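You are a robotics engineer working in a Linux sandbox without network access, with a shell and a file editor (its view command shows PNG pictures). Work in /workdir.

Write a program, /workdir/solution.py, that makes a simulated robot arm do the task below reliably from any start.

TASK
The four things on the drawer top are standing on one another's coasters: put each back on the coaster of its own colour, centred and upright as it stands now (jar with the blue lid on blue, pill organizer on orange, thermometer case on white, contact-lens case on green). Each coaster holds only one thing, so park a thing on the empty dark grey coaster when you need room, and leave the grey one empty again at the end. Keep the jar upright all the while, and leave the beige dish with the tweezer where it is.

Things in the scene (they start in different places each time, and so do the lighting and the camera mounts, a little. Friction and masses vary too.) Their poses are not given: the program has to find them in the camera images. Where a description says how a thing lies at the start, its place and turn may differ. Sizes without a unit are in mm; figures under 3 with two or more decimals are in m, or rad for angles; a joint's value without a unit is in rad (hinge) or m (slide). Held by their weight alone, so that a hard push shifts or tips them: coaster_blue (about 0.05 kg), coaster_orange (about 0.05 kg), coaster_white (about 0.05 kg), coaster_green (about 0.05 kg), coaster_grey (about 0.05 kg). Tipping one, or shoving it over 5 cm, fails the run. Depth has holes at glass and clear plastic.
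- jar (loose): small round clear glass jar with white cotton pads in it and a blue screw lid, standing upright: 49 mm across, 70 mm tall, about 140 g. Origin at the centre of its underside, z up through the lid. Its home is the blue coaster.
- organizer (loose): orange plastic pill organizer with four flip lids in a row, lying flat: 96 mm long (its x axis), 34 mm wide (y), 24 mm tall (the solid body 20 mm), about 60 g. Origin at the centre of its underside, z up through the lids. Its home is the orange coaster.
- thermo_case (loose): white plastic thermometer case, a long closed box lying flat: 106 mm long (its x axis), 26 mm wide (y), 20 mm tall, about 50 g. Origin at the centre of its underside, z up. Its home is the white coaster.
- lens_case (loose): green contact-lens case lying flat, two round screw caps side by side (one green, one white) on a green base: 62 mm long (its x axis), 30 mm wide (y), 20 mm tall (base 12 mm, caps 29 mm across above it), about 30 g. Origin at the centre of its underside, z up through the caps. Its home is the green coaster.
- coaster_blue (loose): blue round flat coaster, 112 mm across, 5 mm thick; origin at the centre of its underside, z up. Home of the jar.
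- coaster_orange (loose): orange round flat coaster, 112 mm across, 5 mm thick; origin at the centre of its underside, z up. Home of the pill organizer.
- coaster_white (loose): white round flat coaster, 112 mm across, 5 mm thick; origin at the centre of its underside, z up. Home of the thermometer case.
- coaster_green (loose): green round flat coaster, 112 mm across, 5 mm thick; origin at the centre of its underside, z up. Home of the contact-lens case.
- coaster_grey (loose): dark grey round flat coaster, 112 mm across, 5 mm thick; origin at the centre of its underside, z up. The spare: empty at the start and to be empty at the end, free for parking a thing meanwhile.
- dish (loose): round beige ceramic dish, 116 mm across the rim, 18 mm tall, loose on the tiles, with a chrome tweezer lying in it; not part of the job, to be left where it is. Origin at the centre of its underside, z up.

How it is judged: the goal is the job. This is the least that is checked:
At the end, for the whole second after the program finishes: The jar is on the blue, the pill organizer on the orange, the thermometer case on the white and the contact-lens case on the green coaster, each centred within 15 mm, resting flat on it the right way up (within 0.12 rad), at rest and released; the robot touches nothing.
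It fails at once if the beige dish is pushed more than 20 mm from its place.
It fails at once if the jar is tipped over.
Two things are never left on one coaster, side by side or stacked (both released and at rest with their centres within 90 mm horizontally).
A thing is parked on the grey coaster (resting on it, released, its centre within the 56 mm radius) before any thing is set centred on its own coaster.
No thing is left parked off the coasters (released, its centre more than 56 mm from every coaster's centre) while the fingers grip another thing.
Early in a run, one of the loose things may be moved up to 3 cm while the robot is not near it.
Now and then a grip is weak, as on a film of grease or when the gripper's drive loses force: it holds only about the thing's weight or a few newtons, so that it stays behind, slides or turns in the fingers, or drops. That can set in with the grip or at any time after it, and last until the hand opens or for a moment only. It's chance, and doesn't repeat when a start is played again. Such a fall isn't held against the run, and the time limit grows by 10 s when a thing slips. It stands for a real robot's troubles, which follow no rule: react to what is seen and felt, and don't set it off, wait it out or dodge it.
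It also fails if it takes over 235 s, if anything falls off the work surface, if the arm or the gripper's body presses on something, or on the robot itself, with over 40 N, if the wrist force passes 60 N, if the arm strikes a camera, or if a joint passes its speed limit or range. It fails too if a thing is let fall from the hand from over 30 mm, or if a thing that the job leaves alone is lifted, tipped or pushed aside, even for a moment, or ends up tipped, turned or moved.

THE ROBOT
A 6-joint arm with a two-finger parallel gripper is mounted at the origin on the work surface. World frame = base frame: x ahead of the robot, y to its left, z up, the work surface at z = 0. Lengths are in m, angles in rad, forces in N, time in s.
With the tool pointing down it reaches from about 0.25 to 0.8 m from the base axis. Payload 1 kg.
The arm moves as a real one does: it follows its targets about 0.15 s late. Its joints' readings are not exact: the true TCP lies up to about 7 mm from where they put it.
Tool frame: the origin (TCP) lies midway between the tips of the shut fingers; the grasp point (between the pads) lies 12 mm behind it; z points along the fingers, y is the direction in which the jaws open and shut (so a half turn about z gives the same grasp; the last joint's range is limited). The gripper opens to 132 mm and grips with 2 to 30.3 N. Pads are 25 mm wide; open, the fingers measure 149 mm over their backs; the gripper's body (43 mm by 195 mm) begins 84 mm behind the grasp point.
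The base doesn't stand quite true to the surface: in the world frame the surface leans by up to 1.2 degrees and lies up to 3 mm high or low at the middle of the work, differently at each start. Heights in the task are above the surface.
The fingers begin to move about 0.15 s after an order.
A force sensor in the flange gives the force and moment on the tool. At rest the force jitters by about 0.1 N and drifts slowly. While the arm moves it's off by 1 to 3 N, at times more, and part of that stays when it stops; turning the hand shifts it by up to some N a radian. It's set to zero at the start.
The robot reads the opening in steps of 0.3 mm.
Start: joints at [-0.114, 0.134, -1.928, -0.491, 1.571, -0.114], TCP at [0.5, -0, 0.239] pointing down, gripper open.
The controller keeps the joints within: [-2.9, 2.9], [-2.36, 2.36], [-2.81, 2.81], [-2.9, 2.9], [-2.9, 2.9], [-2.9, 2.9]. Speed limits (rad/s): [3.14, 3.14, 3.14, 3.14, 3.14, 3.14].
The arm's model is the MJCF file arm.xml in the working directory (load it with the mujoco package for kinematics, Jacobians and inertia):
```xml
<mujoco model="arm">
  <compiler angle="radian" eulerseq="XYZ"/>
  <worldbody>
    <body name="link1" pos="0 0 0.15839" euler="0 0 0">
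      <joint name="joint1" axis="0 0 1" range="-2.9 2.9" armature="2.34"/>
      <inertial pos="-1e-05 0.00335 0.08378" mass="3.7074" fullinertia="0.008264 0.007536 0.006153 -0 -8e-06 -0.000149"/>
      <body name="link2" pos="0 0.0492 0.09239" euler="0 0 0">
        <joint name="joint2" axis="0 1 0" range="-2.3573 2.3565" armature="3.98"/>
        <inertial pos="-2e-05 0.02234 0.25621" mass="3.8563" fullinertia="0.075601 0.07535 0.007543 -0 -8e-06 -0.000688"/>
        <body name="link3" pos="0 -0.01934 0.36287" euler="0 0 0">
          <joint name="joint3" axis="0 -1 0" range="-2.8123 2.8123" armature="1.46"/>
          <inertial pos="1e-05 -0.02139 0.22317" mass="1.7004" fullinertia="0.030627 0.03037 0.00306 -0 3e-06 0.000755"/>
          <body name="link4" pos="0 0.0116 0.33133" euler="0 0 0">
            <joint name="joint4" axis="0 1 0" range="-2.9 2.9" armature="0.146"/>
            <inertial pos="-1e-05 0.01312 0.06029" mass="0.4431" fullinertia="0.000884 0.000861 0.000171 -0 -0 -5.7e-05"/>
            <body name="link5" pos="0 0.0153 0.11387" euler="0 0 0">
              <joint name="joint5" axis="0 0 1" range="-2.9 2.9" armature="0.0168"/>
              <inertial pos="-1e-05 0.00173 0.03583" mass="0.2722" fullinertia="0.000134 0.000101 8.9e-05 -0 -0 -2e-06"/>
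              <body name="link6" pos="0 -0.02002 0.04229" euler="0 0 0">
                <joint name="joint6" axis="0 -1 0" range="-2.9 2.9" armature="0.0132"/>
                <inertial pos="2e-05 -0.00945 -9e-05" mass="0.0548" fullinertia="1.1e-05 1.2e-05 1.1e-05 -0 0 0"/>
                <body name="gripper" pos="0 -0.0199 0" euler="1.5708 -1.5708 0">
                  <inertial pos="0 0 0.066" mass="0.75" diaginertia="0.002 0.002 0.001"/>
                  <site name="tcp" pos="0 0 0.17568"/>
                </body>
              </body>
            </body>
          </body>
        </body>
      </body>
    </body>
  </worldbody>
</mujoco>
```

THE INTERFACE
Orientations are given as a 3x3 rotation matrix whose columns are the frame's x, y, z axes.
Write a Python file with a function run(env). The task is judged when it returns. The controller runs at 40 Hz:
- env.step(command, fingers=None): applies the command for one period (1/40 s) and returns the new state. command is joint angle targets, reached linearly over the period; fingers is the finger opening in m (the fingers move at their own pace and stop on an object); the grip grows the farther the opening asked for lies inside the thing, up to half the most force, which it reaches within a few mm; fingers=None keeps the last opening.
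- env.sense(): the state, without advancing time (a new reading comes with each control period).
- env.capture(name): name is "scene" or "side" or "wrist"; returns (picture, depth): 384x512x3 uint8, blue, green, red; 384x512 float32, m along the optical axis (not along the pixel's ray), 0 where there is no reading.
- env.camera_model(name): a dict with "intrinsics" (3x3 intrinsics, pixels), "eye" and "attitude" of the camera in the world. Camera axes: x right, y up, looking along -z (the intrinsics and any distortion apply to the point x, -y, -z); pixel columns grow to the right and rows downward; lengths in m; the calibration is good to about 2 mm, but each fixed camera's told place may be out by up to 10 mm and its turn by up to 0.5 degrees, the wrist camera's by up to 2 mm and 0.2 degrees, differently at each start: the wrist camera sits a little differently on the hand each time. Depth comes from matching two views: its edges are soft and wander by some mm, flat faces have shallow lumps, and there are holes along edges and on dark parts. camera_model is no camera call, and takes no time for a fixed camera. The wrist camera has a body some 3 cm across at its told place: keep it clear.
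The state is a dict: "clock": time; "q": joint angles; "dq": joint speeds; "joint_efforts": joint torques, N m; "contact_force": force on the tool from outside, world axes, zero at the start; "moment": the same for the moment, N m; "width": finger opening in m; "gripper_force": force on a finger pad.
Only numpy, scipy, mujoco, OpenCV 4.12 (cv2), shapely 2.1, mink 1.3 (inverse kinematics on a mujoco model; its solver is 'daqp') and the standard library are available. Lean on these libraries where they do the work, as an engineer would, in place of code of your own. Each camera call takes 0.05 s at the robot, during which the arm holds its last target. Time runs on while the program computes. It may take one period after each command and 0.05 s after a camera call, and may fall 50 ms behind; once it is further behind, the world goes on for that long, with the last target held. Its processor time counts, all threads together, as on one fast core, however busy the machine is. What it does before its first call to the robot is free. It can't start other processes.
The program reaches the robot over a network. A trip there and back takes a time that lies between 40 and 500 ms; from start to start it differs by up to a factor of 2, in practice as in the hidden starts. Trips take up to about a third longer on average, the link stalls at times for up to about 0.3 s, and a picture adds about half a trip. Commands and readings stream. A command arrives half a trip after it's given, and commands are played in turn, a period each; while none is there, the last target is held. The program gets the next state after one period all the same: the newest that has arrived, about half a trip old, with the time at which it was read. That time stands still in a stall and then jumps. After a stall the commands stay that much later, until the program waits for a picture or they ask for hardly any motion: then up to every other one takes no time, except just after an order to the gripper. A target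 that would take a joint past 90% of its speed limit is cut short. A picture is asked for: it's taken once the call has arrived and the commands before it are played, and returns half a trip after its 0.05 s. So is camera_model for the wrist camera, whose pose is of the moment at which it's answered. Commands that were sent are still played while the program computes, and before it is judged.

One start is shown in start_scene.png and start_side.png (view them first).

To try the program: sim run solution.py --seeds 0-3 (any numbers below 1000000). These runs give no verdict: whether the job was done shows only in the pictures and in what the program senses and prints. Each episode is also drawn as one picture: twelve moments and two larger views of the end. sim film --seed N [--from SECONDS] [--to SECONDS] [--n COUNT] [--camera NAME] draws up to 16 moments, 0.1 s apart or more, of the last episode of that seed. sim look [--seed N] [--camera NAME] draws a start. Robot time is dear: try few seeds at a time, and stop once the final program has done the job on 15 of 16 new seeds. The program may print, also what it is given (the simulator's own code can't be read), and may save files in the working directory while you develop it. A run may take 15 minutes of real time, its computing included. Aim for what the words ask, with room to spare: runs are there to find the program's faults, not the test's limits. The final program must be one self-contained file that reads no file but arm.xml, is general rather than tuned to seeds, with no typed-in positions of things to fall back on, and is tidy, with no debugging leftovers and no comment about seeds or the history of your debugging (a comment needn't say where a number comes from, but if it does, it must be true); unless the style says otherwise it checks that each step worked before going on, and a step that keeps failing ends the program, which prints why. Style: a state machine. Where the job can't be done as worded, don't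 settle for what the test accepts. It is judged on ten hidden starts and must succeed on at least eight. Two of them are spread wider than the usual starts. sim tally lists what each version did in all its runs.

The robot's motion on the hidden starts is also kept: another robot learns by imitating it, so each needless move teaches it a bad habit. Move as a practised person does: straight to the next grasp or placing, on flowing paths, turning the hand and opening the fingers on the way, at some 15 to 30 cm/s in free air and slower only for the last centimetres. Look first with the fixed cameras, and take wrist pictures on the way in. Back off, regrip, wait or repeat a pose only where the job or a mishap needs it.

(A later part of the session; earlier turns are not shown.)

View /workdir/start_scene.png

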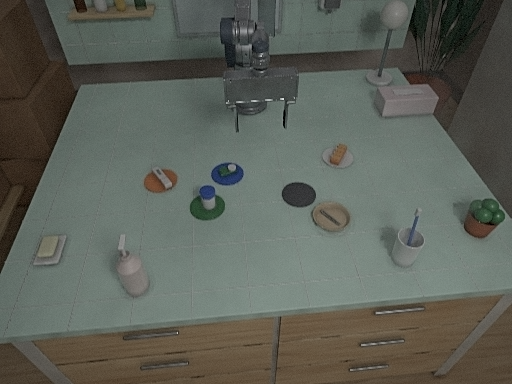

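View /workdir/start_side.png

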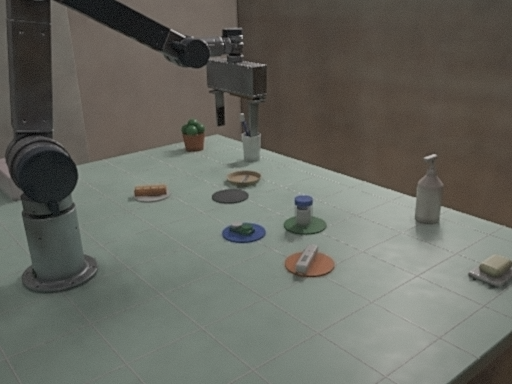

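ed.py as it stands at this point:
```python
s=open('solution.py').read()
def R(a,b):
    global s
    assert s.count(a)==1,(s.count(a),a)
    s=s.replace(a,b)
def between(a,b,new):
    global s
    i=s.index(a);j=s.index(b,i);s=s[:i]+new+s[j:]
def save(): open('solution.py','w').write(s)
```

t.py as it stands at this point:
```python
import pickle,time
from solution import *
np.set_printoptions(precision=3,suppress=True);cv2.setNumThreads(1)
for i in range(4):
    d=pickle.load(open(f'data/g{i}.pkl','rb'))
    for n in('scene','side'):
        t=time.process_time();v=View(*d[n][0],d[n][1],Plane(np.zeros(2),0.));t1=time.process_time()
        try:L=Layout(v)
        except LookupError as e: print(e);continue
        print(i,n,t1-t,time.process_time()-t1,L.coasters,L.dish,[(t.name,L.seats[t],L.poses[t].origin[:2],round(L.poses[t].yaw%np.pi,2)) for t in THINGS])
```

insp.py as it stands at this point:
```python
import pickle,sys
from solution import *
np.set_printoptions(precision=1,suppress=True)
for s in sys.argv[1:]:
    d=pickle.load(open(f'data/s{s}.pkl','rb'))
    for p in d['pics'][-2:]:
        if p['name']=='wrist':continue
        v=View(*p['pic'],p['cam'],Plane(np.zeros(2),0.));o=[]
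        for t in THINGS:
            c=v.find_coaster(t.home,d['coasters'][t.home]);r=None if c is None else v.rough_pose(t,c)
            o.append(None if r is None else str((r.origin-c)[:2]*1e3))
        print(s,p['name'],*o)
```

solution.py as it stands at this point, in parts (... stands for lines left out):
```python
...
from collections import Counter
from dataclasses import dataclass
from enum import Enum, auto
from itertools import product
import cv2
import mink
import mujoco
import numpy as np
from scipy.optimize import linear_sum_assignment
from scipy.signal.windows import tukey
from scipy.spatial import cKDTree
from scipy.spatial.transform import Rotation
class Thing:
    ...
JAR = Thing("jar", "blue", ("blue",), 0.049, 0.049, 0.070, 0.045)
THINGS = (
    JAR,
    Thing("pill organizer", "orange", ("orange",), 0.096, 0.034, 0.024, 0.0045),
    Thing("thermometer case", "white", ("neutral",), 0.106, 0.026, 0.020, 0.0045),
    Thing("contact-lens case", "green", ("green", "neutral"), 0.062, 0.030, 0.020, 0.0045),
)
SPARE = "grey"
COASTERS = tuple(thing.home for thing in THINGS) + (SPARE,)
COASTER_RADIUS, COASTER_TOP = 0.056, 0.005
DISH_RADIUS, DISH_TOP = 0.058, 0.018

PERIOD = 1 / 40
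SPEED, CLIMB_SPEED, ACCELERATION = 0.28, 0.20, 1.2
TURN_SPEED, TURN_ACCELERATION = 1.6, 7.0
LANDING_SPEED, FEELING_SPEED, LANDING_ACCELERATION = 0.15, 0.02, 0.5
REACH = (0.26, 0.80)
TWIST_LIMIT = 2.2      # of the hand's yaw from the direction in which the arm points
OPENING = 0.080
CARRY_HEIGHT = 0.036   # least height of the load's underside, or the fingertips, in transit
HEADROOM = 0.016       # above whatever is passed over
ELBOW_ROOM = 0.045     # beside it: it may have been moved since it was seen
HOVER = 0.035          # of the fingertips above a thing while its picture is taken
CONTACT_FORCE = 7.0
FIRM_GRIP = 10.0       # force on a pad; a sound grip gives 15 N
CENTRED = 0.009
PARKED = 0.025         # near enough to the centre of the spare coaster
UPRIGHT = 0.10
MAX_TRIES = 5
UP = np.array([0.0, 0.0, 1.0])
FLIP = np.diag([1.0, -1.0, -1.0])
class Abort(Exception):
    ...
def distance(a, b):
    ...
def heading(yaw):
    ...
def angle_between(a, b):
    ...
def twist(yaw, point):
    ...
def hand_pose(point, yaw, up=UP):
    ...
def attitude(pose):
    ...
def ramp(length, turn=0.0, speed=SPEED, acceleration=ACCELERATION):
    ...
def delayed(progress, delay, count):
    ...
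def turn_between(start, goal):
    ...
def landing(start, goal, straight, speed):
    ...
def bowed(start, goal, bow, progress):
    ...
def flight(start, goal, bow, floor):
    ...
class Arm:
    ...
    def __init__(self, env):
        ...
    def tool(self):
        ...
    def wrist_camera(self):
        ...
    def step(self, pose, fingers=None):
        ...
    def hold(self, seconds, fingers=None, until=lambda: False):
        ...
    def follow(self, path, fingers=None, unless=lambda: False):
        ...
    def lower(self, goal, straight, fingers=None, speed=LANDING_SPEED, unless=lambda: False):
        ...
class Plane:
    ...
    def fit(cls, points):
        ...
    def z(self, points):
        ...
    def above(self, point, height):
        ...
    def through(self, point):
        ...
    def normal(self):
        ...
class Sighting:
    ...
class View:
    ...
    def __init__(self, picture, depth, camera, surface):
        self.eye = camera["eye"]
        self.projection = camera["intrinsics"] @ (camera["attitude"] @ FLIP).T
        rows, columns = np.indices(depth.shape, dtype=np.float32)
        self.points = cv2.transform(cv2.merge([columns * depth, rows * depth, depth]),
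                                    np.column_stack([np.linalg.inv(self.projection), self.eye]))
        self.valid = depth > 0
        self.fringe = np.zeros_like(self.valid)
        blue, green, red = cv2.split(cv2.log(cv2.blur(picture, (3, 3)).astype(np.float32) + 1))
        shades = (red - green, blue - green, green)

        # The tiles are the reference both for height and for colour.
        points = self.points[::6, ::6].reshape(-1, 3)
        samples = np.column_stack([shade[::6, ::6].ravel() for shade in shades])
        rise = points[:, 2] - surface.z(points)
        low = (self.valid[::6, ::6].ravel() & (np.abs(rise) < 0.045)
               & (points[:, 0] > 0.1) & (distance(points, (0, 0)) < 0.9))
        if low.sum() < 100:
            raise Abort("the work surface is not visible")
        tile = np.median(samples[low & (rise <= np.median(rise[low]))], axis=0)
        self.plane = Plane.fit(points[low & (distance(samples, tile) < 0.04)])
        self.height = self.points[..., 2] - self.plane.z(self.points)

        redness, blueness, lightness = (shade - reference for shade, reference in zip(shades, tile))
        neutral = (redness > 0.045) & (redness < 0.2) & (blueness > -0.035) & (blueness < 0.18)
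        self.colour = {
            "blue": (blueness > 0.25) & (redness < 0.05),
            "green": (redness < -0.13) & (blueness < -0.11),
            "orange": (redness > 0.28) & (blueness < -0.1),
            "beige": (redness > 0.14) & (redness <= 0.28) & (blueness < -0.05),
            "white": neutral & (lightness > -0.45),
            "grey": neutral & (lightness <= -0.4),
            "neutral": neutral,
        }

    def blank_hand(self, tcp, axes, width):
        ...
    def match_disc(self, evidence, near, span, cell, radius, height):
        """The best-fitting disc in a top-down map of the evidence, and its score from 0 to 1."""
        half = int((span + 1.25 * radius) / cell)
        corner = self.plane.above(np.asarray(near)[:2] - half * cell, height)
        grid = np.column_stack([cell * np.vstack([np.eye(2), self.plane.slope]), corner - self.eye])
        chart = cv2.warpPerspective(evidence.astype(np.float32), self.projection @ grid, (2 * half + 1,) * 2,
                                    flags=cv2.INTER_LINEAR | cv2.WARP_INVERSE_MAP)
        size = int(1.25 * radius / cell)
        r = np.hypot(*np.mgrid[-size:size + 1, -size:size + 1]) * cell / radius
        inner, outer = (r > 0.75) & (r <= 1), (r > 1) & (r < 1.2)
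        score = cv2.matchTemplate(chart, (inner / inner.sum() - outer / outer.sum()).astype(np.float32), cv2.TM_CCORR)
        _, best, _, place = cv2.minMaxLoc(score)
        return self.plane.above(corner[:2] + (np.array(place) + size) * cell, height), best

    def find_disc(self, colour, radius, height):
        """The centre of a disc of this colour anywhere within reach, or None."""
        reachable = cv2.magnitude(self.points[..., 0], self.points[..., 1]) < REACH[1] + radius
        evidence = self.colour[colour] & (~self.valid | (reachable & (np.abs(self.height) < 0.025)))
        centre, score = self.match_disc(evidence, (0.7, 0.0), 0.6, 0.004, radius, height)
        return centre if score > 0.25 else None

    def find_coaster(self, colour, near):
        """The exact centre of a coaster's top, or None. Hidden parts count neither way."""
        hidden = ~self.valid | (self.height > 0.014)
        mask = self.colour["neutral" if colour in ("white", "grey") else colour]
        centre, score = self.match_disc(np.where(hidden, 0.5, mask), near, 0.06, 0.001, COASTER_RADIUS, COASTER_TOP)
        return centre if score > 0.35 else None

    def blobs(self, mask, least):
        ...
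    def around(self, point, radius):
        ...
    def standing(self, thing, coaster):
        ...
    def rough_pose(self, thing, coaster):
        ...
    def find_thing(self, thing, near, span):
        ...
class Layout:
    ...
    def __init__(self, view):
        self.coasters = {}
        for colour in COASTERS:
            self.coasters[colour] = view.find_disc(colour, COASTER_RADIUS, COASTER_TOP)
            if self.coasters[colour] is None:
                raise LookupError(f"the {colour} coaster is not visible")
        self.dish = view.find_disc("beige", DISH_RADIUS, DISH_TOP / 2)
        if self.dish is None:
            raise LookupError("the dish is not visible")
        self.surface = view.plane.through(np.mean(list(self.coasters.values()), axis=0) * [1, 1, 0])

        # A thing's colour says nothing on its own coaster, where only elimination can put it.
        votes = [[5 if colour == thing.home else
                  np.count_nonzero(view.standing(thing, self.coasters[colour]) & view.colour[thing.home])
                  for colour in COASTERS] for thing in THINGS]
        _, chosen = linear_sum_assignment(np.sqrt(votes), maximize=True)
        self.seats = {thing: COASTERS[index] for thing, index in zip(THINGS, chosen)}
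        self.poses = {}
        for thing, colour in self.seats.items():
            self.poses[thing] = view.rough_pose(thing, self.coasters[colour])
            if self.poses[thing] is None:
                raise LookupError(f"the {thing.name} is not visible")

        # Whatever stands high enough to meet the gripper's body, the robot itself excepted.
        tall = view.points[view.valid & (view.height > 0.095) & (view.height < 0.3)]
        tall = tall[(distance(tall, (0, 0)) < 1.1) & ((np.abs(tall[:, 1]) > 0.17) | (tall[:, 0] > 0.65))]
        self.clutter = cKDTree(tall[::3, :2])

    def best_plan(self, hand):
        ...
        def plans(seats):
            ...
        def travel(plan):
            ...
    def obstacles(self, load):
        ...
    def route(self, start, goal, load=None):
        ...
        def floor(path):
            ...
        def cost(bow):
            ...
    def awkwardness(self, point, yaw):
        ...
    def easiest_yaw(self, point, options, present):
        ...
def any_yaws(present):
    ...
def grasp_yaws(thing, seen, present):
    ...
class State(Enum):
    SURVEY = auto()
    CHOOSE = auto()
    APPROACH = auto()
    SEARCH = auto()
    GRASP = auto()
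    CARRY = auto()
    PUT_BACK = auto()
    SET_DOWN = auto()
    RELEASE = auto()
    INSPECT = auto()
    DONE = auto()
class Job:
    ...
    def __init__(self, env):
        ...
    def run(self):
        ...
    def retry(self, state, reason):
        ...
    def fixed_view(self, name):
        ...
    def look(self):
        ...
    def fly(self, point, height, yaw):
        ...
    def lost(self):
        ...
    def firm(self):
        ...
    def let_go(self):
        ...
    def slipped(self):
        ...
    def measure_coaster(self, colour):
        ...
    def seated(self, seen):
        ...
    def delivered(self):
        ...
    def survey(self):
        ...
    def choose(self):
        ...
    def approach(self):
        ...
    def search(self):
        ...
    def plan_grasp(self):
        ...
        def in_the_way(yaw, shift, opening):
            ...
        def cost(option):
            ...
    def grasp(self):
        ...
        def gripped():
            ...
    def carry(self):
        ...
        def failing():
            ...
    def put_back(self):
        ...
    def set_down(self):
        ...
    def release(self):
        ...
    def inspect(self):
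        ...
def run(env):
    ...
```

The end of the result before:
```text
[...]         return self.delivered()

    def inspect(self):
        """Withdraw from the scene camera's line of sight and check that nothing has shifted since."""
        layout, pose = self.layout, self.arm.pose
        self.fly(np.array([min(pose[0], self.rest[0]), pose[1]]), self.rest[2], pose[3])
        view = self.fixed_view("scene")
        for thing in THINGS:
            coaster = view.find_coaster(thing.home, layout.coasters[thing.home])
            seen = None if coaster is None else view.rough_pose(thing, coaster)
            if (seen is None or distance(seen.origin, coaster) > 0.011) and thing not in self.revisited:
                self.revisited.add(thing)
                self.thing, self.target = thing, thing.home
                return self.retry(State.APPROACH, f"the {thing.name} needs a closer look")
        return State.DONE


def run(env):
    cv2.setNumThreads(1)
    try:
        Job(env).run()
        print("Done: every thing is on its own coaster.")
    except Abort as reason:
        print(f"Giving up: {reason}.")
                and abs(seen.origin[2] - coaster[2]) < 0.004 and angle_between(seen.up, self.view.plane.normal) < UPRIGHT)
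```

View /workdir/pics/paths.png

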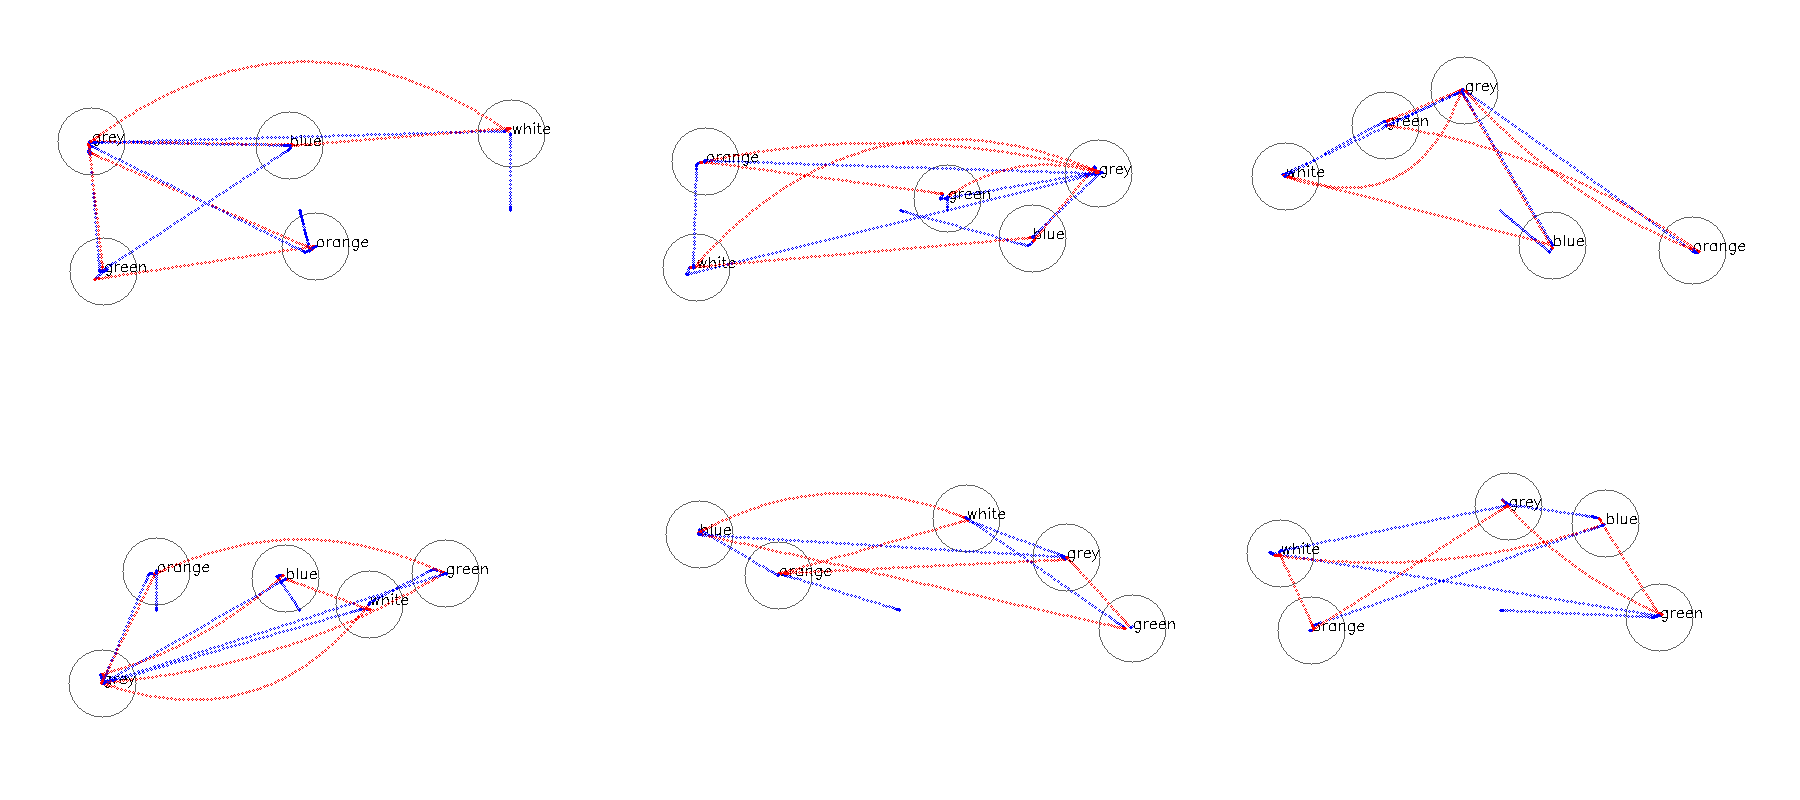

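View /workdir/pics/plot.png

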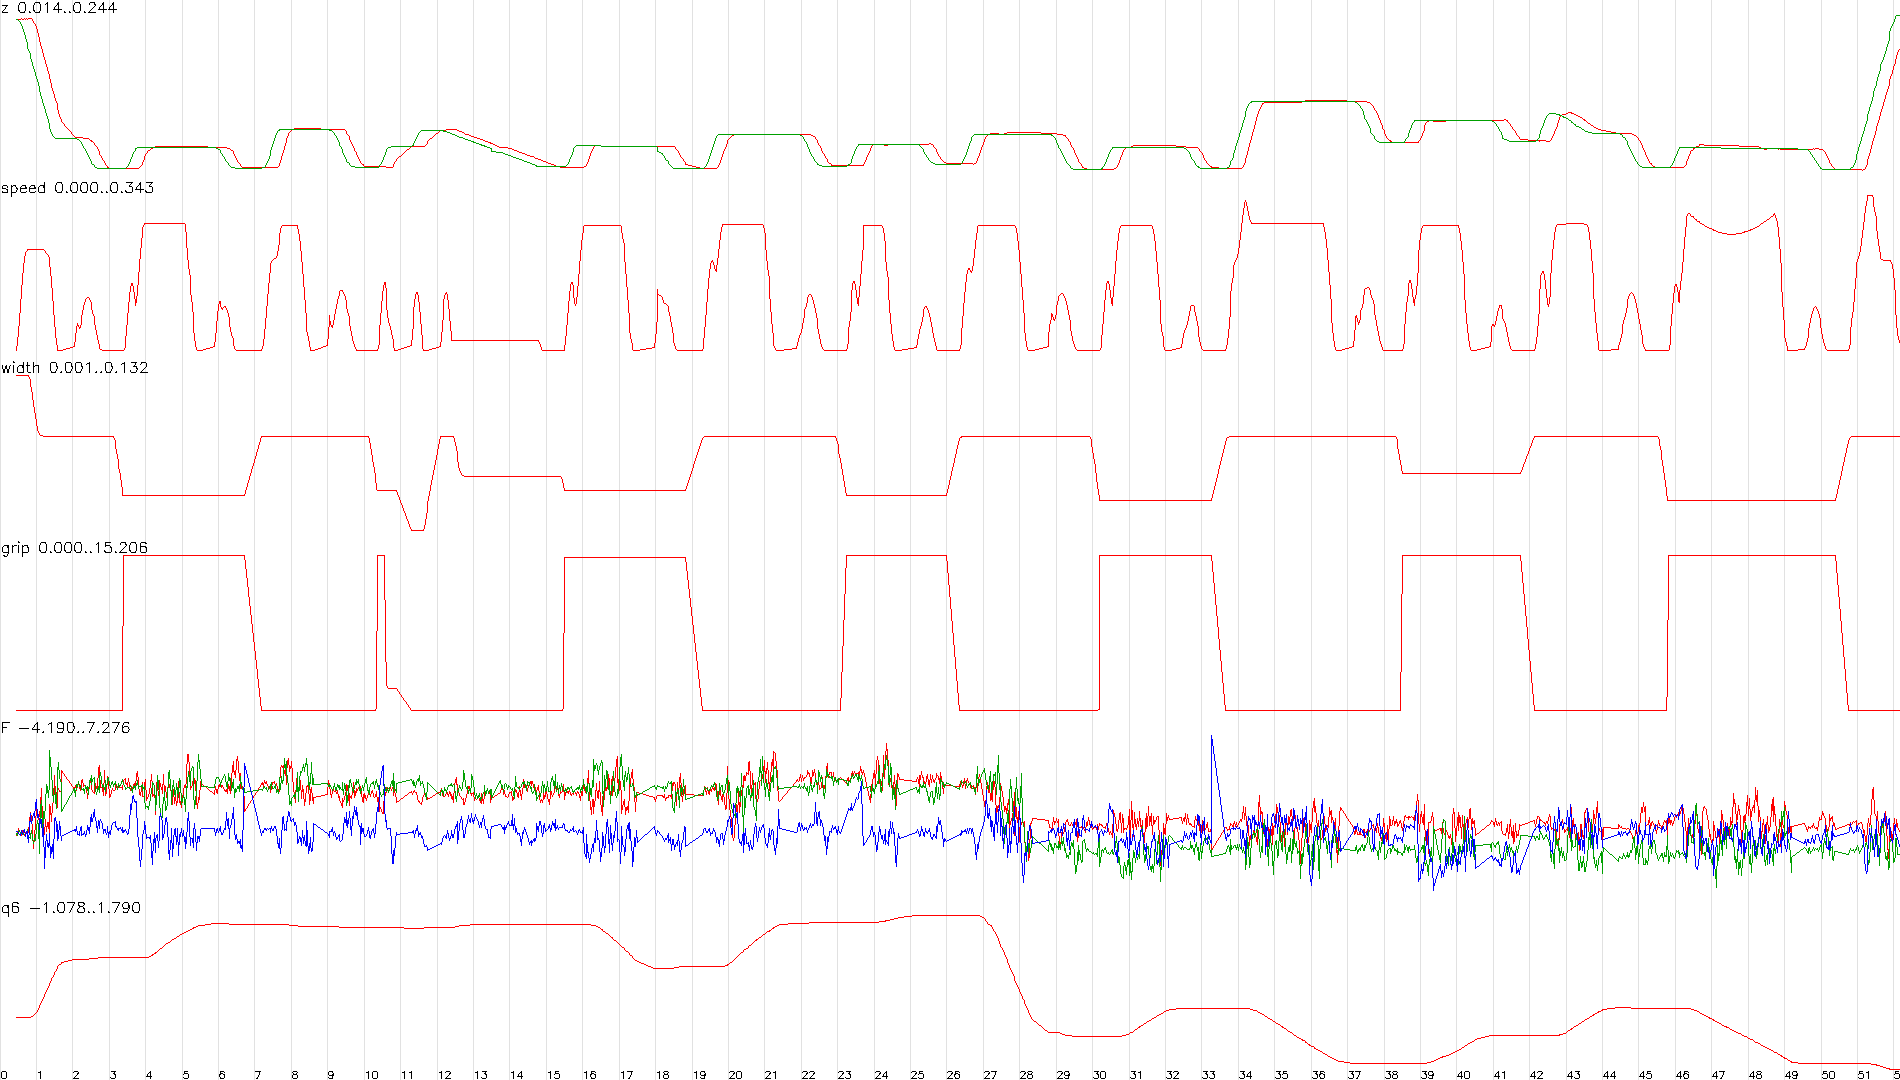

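```bash
cd /workdir; cat > e4.py <<'E'
from ed import *
R('''axes, width):
        """Discard the depth readings of the gripper itself, and mark the smeared fringe round it."""''','''axes, widths):
        """Discard the depth readings of the gripper, at any opening between `widths`, and mark its fringe."""''')
R('''        beside = np.abs(y) - width / 2
        finger = (np.abs(x) < 0.017) & (beside > -0.002) & (beside < 0.016) & (z < 0.003)
''','''        in_stroke = (np.abs(y) > min(widths) / 2 - 0.002) & (np.abs(y) < max(widths) / 2 + 0.016)
        finger = in_stroke & (np.abs(x) < 0.017) & (z < 0.003)
''')
R('''        picture, depth = self.env.capture("wrist")
        arm.state = self.env.sense()
''','''        earlier_width = arm.state["width"]
        picture, depth = self.env.capture("wrist")
        arm.state = self.env.sense()
        if not arm.arrived():  # the readings can be held up on the link
            arm.hold(0.5, until=arm.arrived)
''')
R('''blank_hand(*arm.tool(), arm.state["width"])''','''blank_hand(*arm.tool(), (earlier_width, arm.state["width"]))''')
R('''    def wrist_camera(self):''','''    def arrived(self):
        return np.abs(self.state["q"] - self.ordered.q).max() < 0.012

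    def wrist_camera(self):''')
R("misfit < 0.010","misfit < 0.012")
R('''        return (coaster is not None and distance(seen.origin, coaster) < (PARKED if self.target == SPARE else CENTRED)
                and abs(seen.origin[2] - coaster[2]) < 0.004 and angle''','''        return (coaster is not None
                and distance(seen.origin, coaster) < (PARKED if self.target == SPARE else CENTRED)
                and abs(seen.origin[2] - coaster[2]) < 0.004
                and angle''')
R('''        def gripped():
            return self.firm() and abs(arm.state["width"] - thing.width) < 0.004

        arm.hold(1.5, 0.0, until=lambda: gripped() or self.lost())
        if not gripped():
''','''        def touching():
            return arm.state["gripper_force"] > 0.3 and abs(arm.state["width"] - thing.width) < 0.004

        arm.hold(1.8, 0.0, until=lambda: touching() or self.lost())
        if not (touching() and arm.hold(0.4, until=self.firm)):
''')
R("self.grasp_pose, 0.02, unless","self.grasp_pose, 0.02, speed=FEELING_SPEED, unless")
R("        arm.lower(goal, 0.012, speed=LANDING_SPEED if held.whole else FEELING_SPEED,","        sure = held.whole and self.firm()\n        arm.lower(goal, 0.012, speed=LANDING_SPEED if sure else FEELING_SPEED,")
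R("0.15, 0.02, 0.5","0.15, 0.025, 0.5")
save()
E
python e4.py; cat > t2.py <<'E'
import pickle
from solution import *
md=View.match_disc;S=[]
def w(self,*a):c,s=md(self,*a);S.append(round(s,2));return c,s
View.match_disc=w
for s in range(19):
    p=pickle.load(open(f'data/s{s}.pkl','rb'))['pics'][0];v=View(*p['pic'],p['cam'],Plane(*p['surf']));S.clear();L=Layout(v)
    e=v.find_disc('beige',.052,.012);x=S[:]
    S.clear()
    for c in COASTERS:
        k=v.colour[c].copy();v.colour[c]=k&~v.around(L.coasters[c],.07);v.find_disc(c,.056,.005);v.colour[c]=k
    print(s,x,'rival',S,[sorted(int(np.count_nonzero(v.standing(t,L.coasters[c])&v.colour[t.home])) for c in COASTERS if c!=t.home)[-2:] for t in THINGS],round(min(L.clutter.query(c[:2])[0] for c in L.coasters.values()),2))
E
python t2.py
```

```text
0 [0.65, 0.72, 0.44, 0.7, 0.32, 0.69, 0.76] rival [0.01, 0.18, 0.24, 0.08, 0.12] [[0, 155], [0, 183], [41, 183], [0, 29]] 0.27
1 [0.83, 0.58, 0.62, 0.71, 0.58, 0.76, 0.67] rival [0.1, 0.12, 0.32, 0.11, 0.14] [[0, 111], [0, 256], [20, 262], [0, 22]] 0.21
2 [0.72, 0.74, 0.69, 0.32, 0.5, 0.8, 0.64] rival [0.13, 0.23, 0.28, 0.05, 0.03] [[0, 121], [0, 183], [29, 172], [0, 14]] 0.23
3 [0.84, 0.71, 0.76, 0.4, 0.41, 0.81, 0.6] rival [0.02, 0.16, 0.26, 0.1, 0.02] [[0, 141], [0, 286], [22, 195], [0, 59]] 0.24
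4 [0.55, 0.72, 0.6, 0.72, 0.36, 0.74, 0.7] rival [0.05, 0.2, 0.27, 0.07, 0.04] [[0, 118], [0, 158], [33, 283], [0, 15]] 0.2
5 [0.76, 0.63, 0.62, 0.72, 0.39, 0.84, 0.59] rival [0.08, 0.14, 0.23, 0.1, 0.15] [[0, 148], [0, 205], [14, 185], [0, 33]] 0.22
6 [0.61, 0.6, 0.77, 0.32, 0.39, 0.78, 0.66] rival [0.09, 0.2, 0.22, 0.07, 0.1] [[0, 124], [0, 199], [11, 208], [0, 26]] 0.25
7 [0.81, 0.4, 0.56, 0.7, 0.45, 0.8, 0.63] rival [0.07, 0.12, 0.27, 0.08, 0.01] [[0, 156], [0, 219], [44, 214], [0, 68]] 0.23
8 [0.33, 0.61, 0.49, 0.72, 0.34, 0.72, 0.71] rival [0.02, 0.18, 0.29, 0.1, 0.09] [[0, 135], [0, 196], [16, 164], [0, 45]] 0.27
9 [0.71, 0.78, 0.69, 0.61, 0.55, 0.78, 0.65] rival [0.1, 0.13, 0.26, 0.1, 0.05] [[0, 130], [0, 137], [16, 224], [0, 40]] 0.21
10 [0.63, 0.7, 0.56, 0.68, 0.38, 0.62, 0.78] rival [0.07, 0.09, 0.26, 0.08, 0.08] [[0, 126], [0, 163], [44, 199], [0, 37]] 0.23
11 [0.89, 0.75, 0.51, 0.72, 0.55, 0.82, 0.56] rival [0.1, 0.17, 0.28, 0.09, 0.03] [[0, 118], [0, 248], [31, 145], [0, 48]] 0.23
12 [0.56, 0.79, 0.58, 0.74, 0.3, 0.8, 0.63] rival [0.03, 0.11, 0.2, 0.08, 0.16] [[0, 160], [0, 61], [44, 237], [0, 40]] 0.27
13 [0.7, 0.73, 0.69, 0.5, 0.39, 0.73, 0.71] rival [0.11, 0.19, 0.29, 0.09, 0.12] [[0, 147], [0, 156], [25, 198], [0, 37]] 0.18
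14 [0.71, 0.7, 0.83, 0.49, 0.37, 0.64, 0.76] rival [0.04, 0.11, 0.29, 0.08, 0.0] [[0, 102], [0, 154], [31, 169], [0, 21]] 0.2
15 [0.52, 0.72, 0.69, 0.48, 0.54, 0.8, 0.64] rival [0.06, 0.2, 0.2, 0.08, 0.19] [[0, 159], [0, 239], [32, 202], [0, 22]] 0.23
16 [0.62, 0.74, 0.75, 0.61, 0.35, 0.69, 0.7] rival [0.07, 0.12, 0.23, 0.1, 0.19] [[0, 134], [0, 191], [39, 180], [0, 28]] 0.26
17 [0.68, 0.81, 0.56, 0.67, 0.45, 0.8, 0.62] rival [0.08, 0.16, 0.23, 0.1, 0.1] [[0, 131], [0, 282], [26, 185], [0, 22]] 0.15
18 [0.86, 0.5, 0.74, 0.34, 0.38, 0.69, 0.74] rival [0.09, 0.2, 0.31, 0.07, 0.02] [[0, 151], [0, 210], [33, 173], [0, 67]] 0.2
```

```bash
cd /workdir; python - <<'E'
import pickle
from solution import *
T=[]
for s,c in [(0,'grey'),(12,'grey'),(2,'green'),(6,'green'),(18,'green'),(8,'blue'),(7,'orange'),(0,'white'),(8,'white'),(12,'white')]:
    p=pickle.load(open(f'data/s{s}.pkl','rb'))['pics'][0];v=View(*p['pic'],p['cam'],Plane(*p['surf']));L=Layout(v)
    u=v.projection@(L.coasters[c]-v.eye);x,y=(u[:2]/u[2]).astype(int);sl=np.s_[y-24:y+22,x-23:x+23]
    im=p['pic'][0][sl];T.append(np.vstack([im,np.where(v.colour[c][sl][...,None],np.uint8([0,255,255]),im)]))
cv2.imwrite('pics/i.png',cv2.resize(np.hstack(T),None,fx=4,fy=4,interpolation=0))
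E
```

View /workdir/pics/i.png

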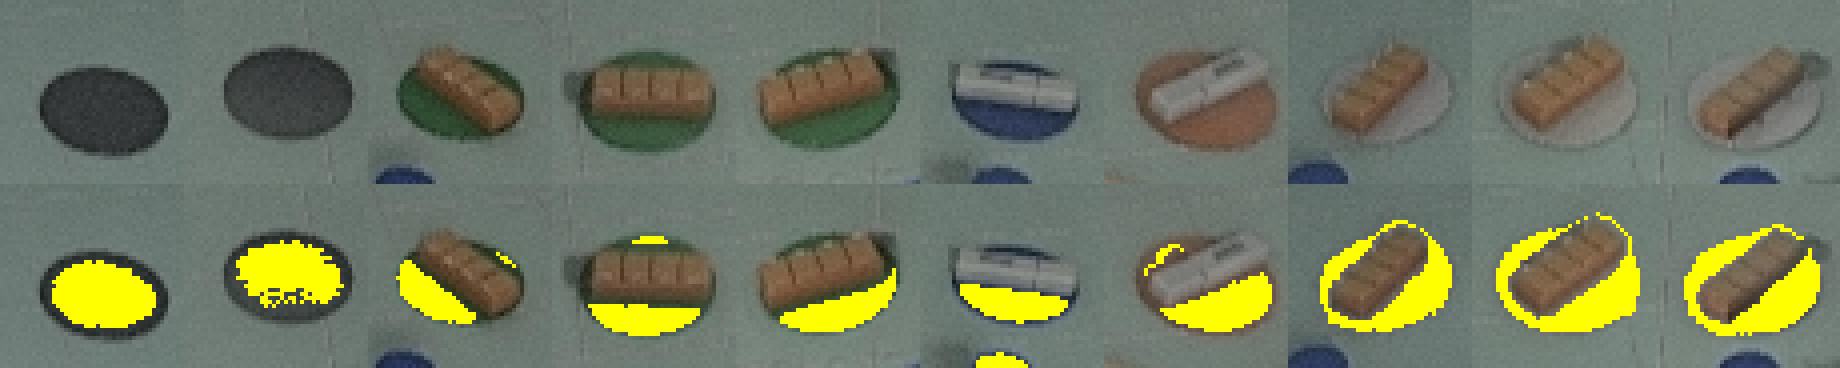

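```bash
cd /workdir; cat > e5.py <<'E'
from ed import *
R('''"grey": neutral & (lightness <= -0.4),''','''"grey": (lightness < -0.35) & (redness > 0.005) & (redness < 0.2) & (np.abs(blueness - 0.07) < 0.11),''')
R('''        evidence = self.colour[colour] & (~self.valid | (reachable & (np.abs(self.height) < 0.025)))
''','''        level = self.valid & reachable & (np.abs(self.height - height) < 0.010)
        if colour == "grey":
            level |= ~self.valid  # dark parts may give no depth
        evidence = cv2.morphologyEx((self.colour[colour] & level).astype(np.uint8), cv2.MORPH_OPEN, np.ones((3, 3)))
''')
R("return centre if score > 0.25 else None","return centre if score > 0.18 else None")
R("inner, outer = (r > 0.75) & (r <= 1)","inner, outer = (r > 0.6) & (r <= 1)")
R("return centre if score > 0.35 else None","return centre if score > 0.38 else None")
save()
E
python e5.py; sed -i "s/e=v.find_disc('beige',.052,.012);//" t2.py; cat >> t2.py <<'E'
    d=pickle.load(open(f'data/s{s}.pkl','rb'));e=np.array([(L.coasters[c]-d['coasters'][c])[:2] for c in COASTERS]);e-=np.median(e,0)
    k=v.around(L.coasters['grey'],.035);g=p['pic'][0][...,1]
    print('      err',np.round(np.hypot(*e.T)*1e3),'greyL',np.log(np.median(g[k])/np.median(g[v.around((.5,0),.4)])).round(2))
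E
python t2.py; python t.py | cut -c1-230
python - <<'E'
import pickle
from solution import *
m=mujoco.MjModel.from_xml_path('arm.xml');D=mujoco.MjData(m)
md=View.match_disc;S=[]
def w(self,*a):c,s=md(self,*a);S.append(round(s,2));return c,s
View.match_disc=w
E=[];bad=0
for s in list(range(8))+list(range(13,19)):
    d=pickle.load(open(f'data/s{s}.pkl','rb'))
    for p in d['pics']:
        k=p['tag'].split(':')
        if k[0] in('set_down','release'):
            v=View(*p['pic'],p['cam'],Plane(*p['surf']));D.qpos[:]=p['state']['q'];mujoco.mj_kinematics(m,D)
            v.blank_hand(D.site_xpos[0],D.site_xmat[0].reshape(3,3),(d['log'][p['i']-1][3]['width'],p['state']['width']))
            c=v.find_coaster(k[2],d['coasters'][k[2]]);E.append(distance(c,d['coasters'][k[2]])*1e3)
            bad+=not v.find_thing([x for x in THINGS if x.name==k[1]][0],D.site_xpos[0],.04).whole
print(len(E),np.sort(E)[-5:],np.median(E),np.sort(S)[:5],bad)
E
python insp.py 0 1 2 3 4 5 6 7 13 14 15 16 17 18 | grep scene
```

```text
0 [0.63, 0.72, 0.33, 0.7, 0.64, 0.76] rival [0.0, 0.0, 0.15, 0.0, 0.07] [[0, 155], [0, 183], [41, 183], [0, 29]] 0.27
      err [2. 0. 6. 3. 5.] greyL -0.76
1 [0.8, 0.54, 0.54, 0.7, 0.85, 0.83] rival [0.0, 0.0, 0.16, 0.0, 0.18] [[0, 111], [0, 256], [20, 262], [0, 22]] 0.21
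      err [1. 2. 3. 3. 4.] greyL -0.82
2 [0.67, 0.76, 0.64, 0.27, 0.87, 0.84] rival [0.0, 0.0, 0.32, 0.0, 0.07] [[0, 121], [0, 183], [29, 172], [0, 14]] 0.22
      err [2. 0. 5. 8. 6.] greyL -0.88
3 [0.76, 0.69, 0.65, 0.36, 0.82, 0.85] rival [0.0, 0.0, 0.17, 0.0, 0.04] [[0, 141], [0, 286], [22, 195], [0, 59]] 0.24
      err [2. 2. 5. 1. 2.] greyL -0.9
4 [0.53, 0.73, 0.55, 0.72, 0.81, 0.79] rival [0.0, 0.0, 0.28, 0.0, 0.13] [[0, 118], [0, 158], [33, 283], [0, 15]] 0.2
      err [1. 2. 2. 6. 6.] greyL -0.77
5 [0.69, 0.62, 0.59, 0.66, 0.79, 0.87] rival [0.0, 0.0, 0.08, 0.0, 0.19] [[0, 148], [0, 205], [14, 185], [0, 33]] 0.22
      err [0. 7. 3. 4. 9.] greyL -0.96
6 [0.57, 0.62, 0.67, 0.27, 0.82, 0.78] rival [0.0, 0.0, 0.16, 0.0, 0.12] [[0, 124], [0, 199], [11, 208], [0, 26]] 0.25
      err [5. 2. 1. 2. 5.] greyL -0.9
7 [0.77, 0.35, 0.51, 0.68, 0.89, 0.83] rival [0.0, 0.0, 0.17, 0.0, 0.02] [[0, 156], [0, 219], [44, 214], [0, 68]] 0.23
      err [2. 7. 5. 2. 2.] greyL -0.68
8 [0.34, 0.6, 0.35, 0.71, 0.76, 0.69] rival [0.0, 0.0, 0.19, 0.0, 0.12] [[0, 135], [0, 196], [16, 164], [0, 45]] 0.27
      err [ 0.  4.  0.  0. 18.] greyL -0.8
9 [0.68, 0.73, 0.62, 0.58, 0.86, 0.84] rival [0.0, 0.0, 0.23, 0.0, 0.07] [[0, 130], [0, 137], [16, 224], [0, 40]] 0.21
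      err [9. 9. 0. 9. 4.] greyL -0.82
10 [0.59, 0.73, 0.54, 0.68, 0.87, 0.71] rival [0.0, 0.0, 0.16, 0.0, 0.07] [[0, 126], [0, 163], [44, 199], [0, 37]] 0.23
      err [7. 6. 6. 1. 4.] greyL -0.66
11 [0.84, 0.72, 0.51, 0.71, 0.91, 0.85] rival [0.0, 0.0, 0.18, 0.0, 0.12] [[0, 118], [0, 248], [31, 145], [0, 48]] 0.23
      err [3. 4. 6. 9. 5.] greyL -0.84
12 [0.41, 0.77, 0.54, 0.73, 0.83, 0.82] rival [0.0, 0.0, 0.1, 0.0, 0.2] [[0, 160], [0, 61], [44, 237], [0, 40]] 0.27
      err [3. 2. 2. 6. 3.] greyL -0.66
13 [0.69, 0.71, 0.65, 0.4, 0.83, 0.82] rival [0.0, 0.0, 0.19, 0.0, 0.18] [[0, 147], [0, 156], [25, 198], [0, 37]] 0.17
      err [2. 4. 4. 7. 3.] greyL -0.92
14 [0.64, 0.72, 0.69, 0.43, 0.84, 0.73] rival [0.0, 0.0, 0.28, 0.0, 0.02] [[0, 102], [0, 154], [31, 169], [0, 21]] 0.2
      err [1. 4. 3. 1. 5.] greyL -0.63
15 [0.44, 0.69, 0.66, 0.4, 0.88, 0.85] rival [0.0, 0.0, 0.04, 0.0, 0.25] [[0, 159], [0, 239], [32, 202], [0, 22]] 0.23
      err [3. 5. 7. 6. 4.] greyL -0.81
16 [0.62, 0.75, 0.67, 0.52, 0.78, 0.75] rival [0.0, 0.0, 0.09, 0.0, 0.28] [[0, 134], [0, 191], [39, 180], [0, 28]] 0.26
      err [1. 3. 4. 0. 5.] greyL -1.01
17 [0.64, 0.78, 0.45, 0.64, 0.84, 0.85] rival [0.0, 0.0, 0.21, 0.0, 0.03] [[0, 131], [0, 282], [26, 185], [0, 22]] 0.15
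      err [2. 1. 4. 8. 4.] greyL -0.94
18 [0.81, 0.46, 0.65, 0.3, 0.86, 0.74] rival [0.0, 0.0, 0.1, 0.0, 0.0] [[0, 151], [0, 210], [33, 173], [0, 67]] 0.2
      err [4. 2. 1. 6. 3.] greyL -0.7
0 scene 0.006963435999999934 0.01989941500000003 {'blue': array([ 0.584, -0.096,  0.019]), 'orange': array([0.588, 0.112, 0.023]), 'white': array([ 0.38 , -0.224,  0.018]), 'green': array([ 0.544, -0.268,  0.016]), 'grey': array([
0 side 0.004353473999999968 0.01937881500000005 {'blue': array([ 0.58 , -0.1  , -0.002]), 'orange': array([0.584, 0.104, 0.001]), 'white': array([ 0.376, -0.232, -0.002]), 'green': array([ 0.54 , -0.276, -0.004]), 'grey': array([0
1 scene 0.004047982999999977 0.02030082599999994 {'blue': array([ 0.504, -0.08 , -0.004]), 'orange': array([ 0.688,  0.18 , -0.006]), 'white': array([ 0.584, -0.352, -0.006]), 'green': array([ 0.392, -0.364, -0.003]), 'grey': arra
1 side 0.004322034000000086 0.01954378499999998 {'blue': array([ 0.496, -0.096, -0.001]), 'orange': array([ 0.68 ,  0.16 , -0.005]), 'white': array([ 0.572, -0.364, -0.002]), 'green': array([ 0.384, -0.376,  0.002]), 'grey': array
2 scene 0.0031854620000000278 0.019620654999999987 {'blue': array([ 0.484, -0.22 , -0.002]), 'orange': array([ 0.424, -0.088,  0.   ]), 'white': array([0.572, 0.176, 0.007]), 'green': array([0.392, 0.28 , 0.008]), 'grey': array([ 
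2 side 0.002915871999999986 0.019375945000000172 {'blue': array([ 0.48 , -0.228,  0.007]), 'orange': array([ 0.42 , -0.096,  0.009]), 'white': array([0.572, 0.172, 0.016]), 'green': array([0.384, 0.272, 0.016]), 'grey': array([ 0.
3 scene 0.003558112999999974 0.020046664999999964 {'blue': array([0.512, 0.24 , 0.001]), 'orange': array([0.704, 0.024, 0.004]), 'white': array([ 0.488, -0.28 , -0.001]), 'green': array([0.672, 0.164, 0.004]), 'grey': array([0.564
3 side 0.0032921019999998524 0.019991356000000016 {'blue': array([ 0.508,  0.232, -0.005]), 'orange': array([ 0.696,  0.012, -0.001]), 'white': array([ 0.484, -0.284, -0.005]), 'green': array([ 0.66 ,  0.156, -0.001]), 'grey': arr
154 [4.47213595 5.38516481 5.83095189 6.32455532 7.        ] 1.0000000000000009 [0.47 0.5  0.51 0.51 0.52] 0
0 scene [-0.5 -0.6] [-4.4  3.5] [0.1 0.5] [-0.1 -0.9]
1 scene [-0.3  5. ] [1.4 3.4] [5.3 3.8] [ 0.1 -3.5]
2 scene [-3.5 -7.5] [-3.  -1.4] [6.6 1. ] [1.3 4.5]
3 scene [0.4 0.3] [-3.3 -2.8] [-2.1 -3.5] [-0.5  0.8]
4 scene [ 3.5 -1.5] [ 2.8 -0.3] [ 1.5 -5.8] [-2.   4.1]
5 scene [-1.1 -0.3] [-1.8  0.7] [ 3.1 -7.1] [-1.2  2.5]
6 scene [ 1.2 -1.1] [ 0.1 -0.3] [0.4 3.2] [ 1.8 -1.8]
7 scene [1.4 1.5] [-3.6  1.3] [-2.4 -3.3] [-4.6 -0.6]
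13 scene [ 3.1 -1.7] [ 1.5 -3.4] [ 2. -5.] [-0.3  2.1]
14 scene [ 0.6 -1.9] [-2.1 -3.2] [3.6 5. ] [-0.4 -0.8]
15 scene [-5.7 -1.8] [-2.6 -3.8] [0.8 5.4] [0.1 2.1]
16 scene [-3.  0.] [ 3.  -1.8] [3.1 0.5] [-0.7 -0.6]
17 scene [-4.5  0.5] [-1.2  3.7] [1.5 3. ] [-0.3 -6.4]
18 scene [-2.8 -3.1] [-4.2  6.7] [ 3.  -5.8] [-3.9 -4.4]
```

```bash
cd /workdir; cat > e6.py <<'E'
from ed import *
R('''    def find_disc(self, colour, radius, height):
        """The centre of a disc of this colour anywhere within reach, or None."""
        reachable = cv2.magnitude(self.points[..., 0], self.points[..., 1]) < REACH[1] + radius
        level = self.valid & reachable & (np.abs(self.height - height) < 0.010)
''','''    def find_disc(self, colour, radius, height, taken=()):
        """The centre of a disc of this colour within reach and away from the places taken, or None."""
        level = self.valid & self.around((0, 0), REACH[1] + radius) & (np.abs(self.height - height) < 0.012)
        for place in taken:
            level &= ~self.around(place, 0.075)
''')
between("        self.coasters = {}\n","        self.surface = view",'''        self.dish = view.find_disc("beige", DISH_RADIUS, DISH_TOP / 2)
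        if self.dish is None:
            raise LookupError("the dish is not visible")
        self.coasters = {}
        for colour in COASTERS:
            centre = view.find_disc(colour, COASTER_RADIUS, COASTER_TOP, [self.dish, *self.coasters.values()])
            if centre is None:
                raise LookupError(f"the {colour} coaster is not visible")
            self.coasters[colour] = centre
''')
R("COASTERS = tuple(thing.home for thing in THINGS) + (SPARE,)",'COASTERS = ("blue", "green", "orange", "grey", "white")  # the most distinctive first')
R("score > 0.18","score > 0.15")
save()
E
python e6.py; python - <<'E'
import pickle
from solution import *
m=mujoco.MjModel.from_xml_path('arm.xml');D=mujoco.MjData(m)
md=View.match_disc;S=[]
def w(self,*a):c,s=md(self,*a);S.append(round(s,2));return c,s
View.match_disc=w
for s in range(19):
    d=pickle.load(open(f'data/s{s}.pkl','rb'));p=d['pics'][0];v=View(*p['pic'],p['cam'],Plane(*p['surf']));S.clear();L=Layout(v)
    v.find_disc('white',.056,.005,[L.dish,*L.coasters.values()]);print(s,S,[L.seats[t] for t in THINGS])
    if 8<=s<=12:continue
    for p in d['pics']:
        k=p['tag'].split(':')
        if k[0] in('set_down','release'):
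            v=View(*p['pic'],p['cam'],Plane(*p['surf']));e=distance(v.find_coaster(k[2],d['coasters'][k[2]]),d['coasters'][k[2]])*1e3
            if e>4:print('    ',k,round(e,1))
E
sim run solution.py --seeds 100-107
```

```text
0 [0.76, 0.64, 0.7, 0.72, 0.65, 0.33, 0.23] ['green', 'white', 'blue', 'orange']
1 [0.83, 0.81, 0.7, 0.54, 0.85, 0.54, 0.14] ['green', 'white', 'orange', 'blue']
     ['set_down', 'contact-lens case', 'grey'] 4.1
2 [0.85, 0.69, 0.27, 0.76, 0.87, 0.64, 0.33] ['white', 'green', 'blue', 'orange']
     ['set_down', 'thermometer case', 'grey'] 7.0
     ['release', 'thermometer case', 'grey'] 5.4
3 [0.85, 0.79, 0.36, 0.69, 0.82, 0.65, 0.17] ['white', 'green', 'orange', 'blue']
4 [0.81, 0.53, 0.72, 0.73, 0.8, 0.55, 0.25] ['green', 'white', 'blue', 'orange']
     ['set_down', 'contact-lens case', 'grey'] 4.2
     ['release', 'contact-lens case', 'grey'] 4.0
5 [0.88, 0.74, 0.66, 0.62, 0.79, 0.63, 0.16] ['white', 'green', 'orange', 'blue']
     ['set_down', 'thermometer case', 'white'] 4.5
6 [0.81, 0.58, 0.27, 0.62, 0.84, 0.67, 0.19] ['white', 'green', 'orange', 'blue']
7 [0.85, 0.77, 0.68, 0.35, 0.89, 0.51, 0.24] ['green', 'white', 'orange', 'blue']
8 [0.79, 0.34, 0.71, 0.6, 0.76, 0.36, 0.19] ['green', 'white', 'blue', 'orange']
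9 [0.84, 0.69, 0.58, 0.73, 0.86, 0.62, 0.25] ['white', 'green', 'blue', 'orange']
10 [0.71, 0.59, 0.68, 0.73, 0.87, 0.53, 0.2] ['green', 'white', 'blue', 'orange']
11 [0.85, 0.86, 0.71, 0.72, 0.91, 0.51, 0.22] ['green', 'white', 'orange', 'blue']
12 [0.84, 0.47, 0.74, 0.77, 0.84, 0.54, 0.11] ['green', 'white', 'blue', 'orange']
13 [0.82, 0.69, 0.4, 0.71, 0.83, 0.65, 0.24] ['white', 'green', 'blue', 'orange']
     ['set_down', 'contact-lens case', 'grey'] 6.3
     ['set_down', 'pill organizer', 'orange'] 5.8
14 [0.73, 0.64, 0.43, 0.72, 0.84, 0.69, 0.28] ['white', 'green', 'blue', 'orange']
15 [0.85, 0.44, 0.4, 0.69, 0.88, 0.66, 0.07] ['white', 'green', 'blue', 'orange']
     ['set_down', 'thermometer case', 'grey'] 4.5
16 [0.78, 0.62, 0.53, 0.75, 0.78, 0.67, 0.13] ['white', 'green', 'blue', 'orange']
17 [0.85, 0.64, 0.64, 0.78, 0.84, 0.45, 0.18] ['green', 'white', 'blue', 'orange']
18 [0.78, 0.82, 0.3, 0.46, 0.86, 0.65, 0.21] ['white', 'green', 'orange', 'blue']
seed 100: ran (53.63 s, 0.05 s of it while the program computed)
  peaks (forces smoothed over 0.04 s; joint_speed as a share of its limit): {'wrist_N': 5.97, 'joint_speed': 0.5}
  printed:
    4.8 s: the thermometer case slipped out of the fingers
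    10.2 s: the thermometer case is on the grey coaster
    17.2 s: the pill organizer is on the orange coaster
    21.4 s: the thermometer case slipped out of the fingers
    27.3 s: the thermometer case is on the white coaster
    33.9 s: the contact-lens case is on the grey coaster
    43.0 s: the jar is on the blue coaster
    50.3 s: the contact-lens case is on the green coaster
    Done: every thing is on its own coaster.
seed 101: ran (37.69 s, 0.05 s of it while the program computed)
  peaks (forces smoothed over 0.04 s; joint_speed as a share of its limit): {'wrist_N': 14.57, 'joint_speed': 0.44}
  printed:
    7.7 s: the thermometer case is on the grey coaster
    14.3 s: the jar is on the blue coaster
    21.1 s: the contact-lens case is on the green coaster
    27.4 s: the pill organizer is on the orange coaster
    34.5 s: the thermometer case is on the white coaster
    Done: every thing is on its own coaster.
seed 102: ran (47.14 s)
  peaks (forces smoothed over 0.04 s; joint_speed as a share of its limit): {'wrist_N': 11.55, 'joint_speed': 0.5}
  printed:
    8.3 s: the pill organizer is on the grey coaster
    15.4 s: the contact-lens case is on the green coaster
    23.2 s: the pill organizer is on the orange coaster
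    29.6 s: the thermometer case is on the grey coaster
    36.8 s: the jar is on the blue coaster
    43.9 s: the thermometer case is on the white coaster
    Done: every thing is on its own coaster.
seed 103: ran (47.75 s)
  peaks (forces smoothed over 0.04 s; joint_speed as a share of its limit): {'wrist_N': 9.08, 'joint_speed': 0.41}
  printed:
    8.1 s: the contact-lens case is on the grey coaster
    14.8 s: the jar is on the blue coaster
    22.9 s: the contact-lens case is on the green coaster
    30.0 s: the thermometer case is on the grey coaster
    37.2 s: the pill organizer is on the orange coaster
    44.6 s: the thermometer case is on the white coaster
    Done: every thing is on its own coaster.
seed 104: ran (41.23 s, 0.05 s of it while the program computed)
  peaks (forces smoothed over 0.04 s; joint_speed as a share of its limit): {'wrist_N': 5.8, 'joint_speed': 0.52}
  printed:
    6.3 s: the thermometer case is on the grey coaster
    12.4 s: the jar is on the blue coaster
    18.2 s: the thermometer case is on the white coaster
    25.0 s: the pill organizer is on the grey coaster
    31.5 s: the contact-lens case is on the green coaster
    38.2 s: the pill organizer is on the orange coaster
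    Done: every thing is on its own coaster.
seed 105: ran (45.75 s)
  peaks (forces smoothed over 0.04 s; joint_speed as a share of its limit): {'wrist_N': 3.79, 'joint_speed': 0.36}
  printed:
    8.5 s: the thermometer case is on the grey coaster
    18.1 s: the jar is on the blue coaster
    26.8 s: the contact-lens case is on the green coaster
    33.7 s: the pill organizer is on the orange coaster
    42.3 s: the thermometer case is on the white coaster
    Done: every thing is on its own coaster.
seed 106: ran (11.82 s)
  peaks (forces smoothed over 0.04 s; joint_speed as a share of its limit): {'wrist_N': 1.69, 'joint_speed': 0.3}
  printed:
    2.2 s: the contact-lens case is not where it was expected
    4.4 s: the contact-lens case is not where it was expected
    6.4 s: the contact-lens case is not where it was expected
    8.4 s: the contact-lens case is not where it was expected
    10.4 s: the contact-lens case is not where it was expected
    Giving up: the contact-lens case is not where it was expected (5 times).
seed 107: ran (38.49 s)
  peaks (forces smoothed over 0.04 s; joint_speed as a share of its limit): {'wrist_N': 8.83, 'joint_speed': 0.28}
  printed:
    6.2 s: the contact-lens case is on the grey coaster
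    13.1 s: the pill organizer is on the orange coaster
    19.8 s: the thermometer case is on the white coaster
    28.1 s: the jar is on the blue coaster
    35.2 s: the contact-lens case is on the green coaster
    Done: every thing is on its own coaster.
seed 100 drawn, picture: /workdir/pics/film_31_100.png
seed 101 drawn, picture: /workdir/pics/film_31_101.png
seed 102 drawn, picture: /workdir/pics/film_31_102.png
seed 103 drawn, picture: /workdir/pics/film_31_103.png
seed 104 drawn, picture: /workdir/pics/film_31_104.png
seed 105 drawn, picture: /workdir/pics/film_31_105.png
seed 106 drawn, picture: /workdir/pics/film_31_106.png
seed 107 drawn, picture: /workdir/pics/film_31_107.png
8 run
```

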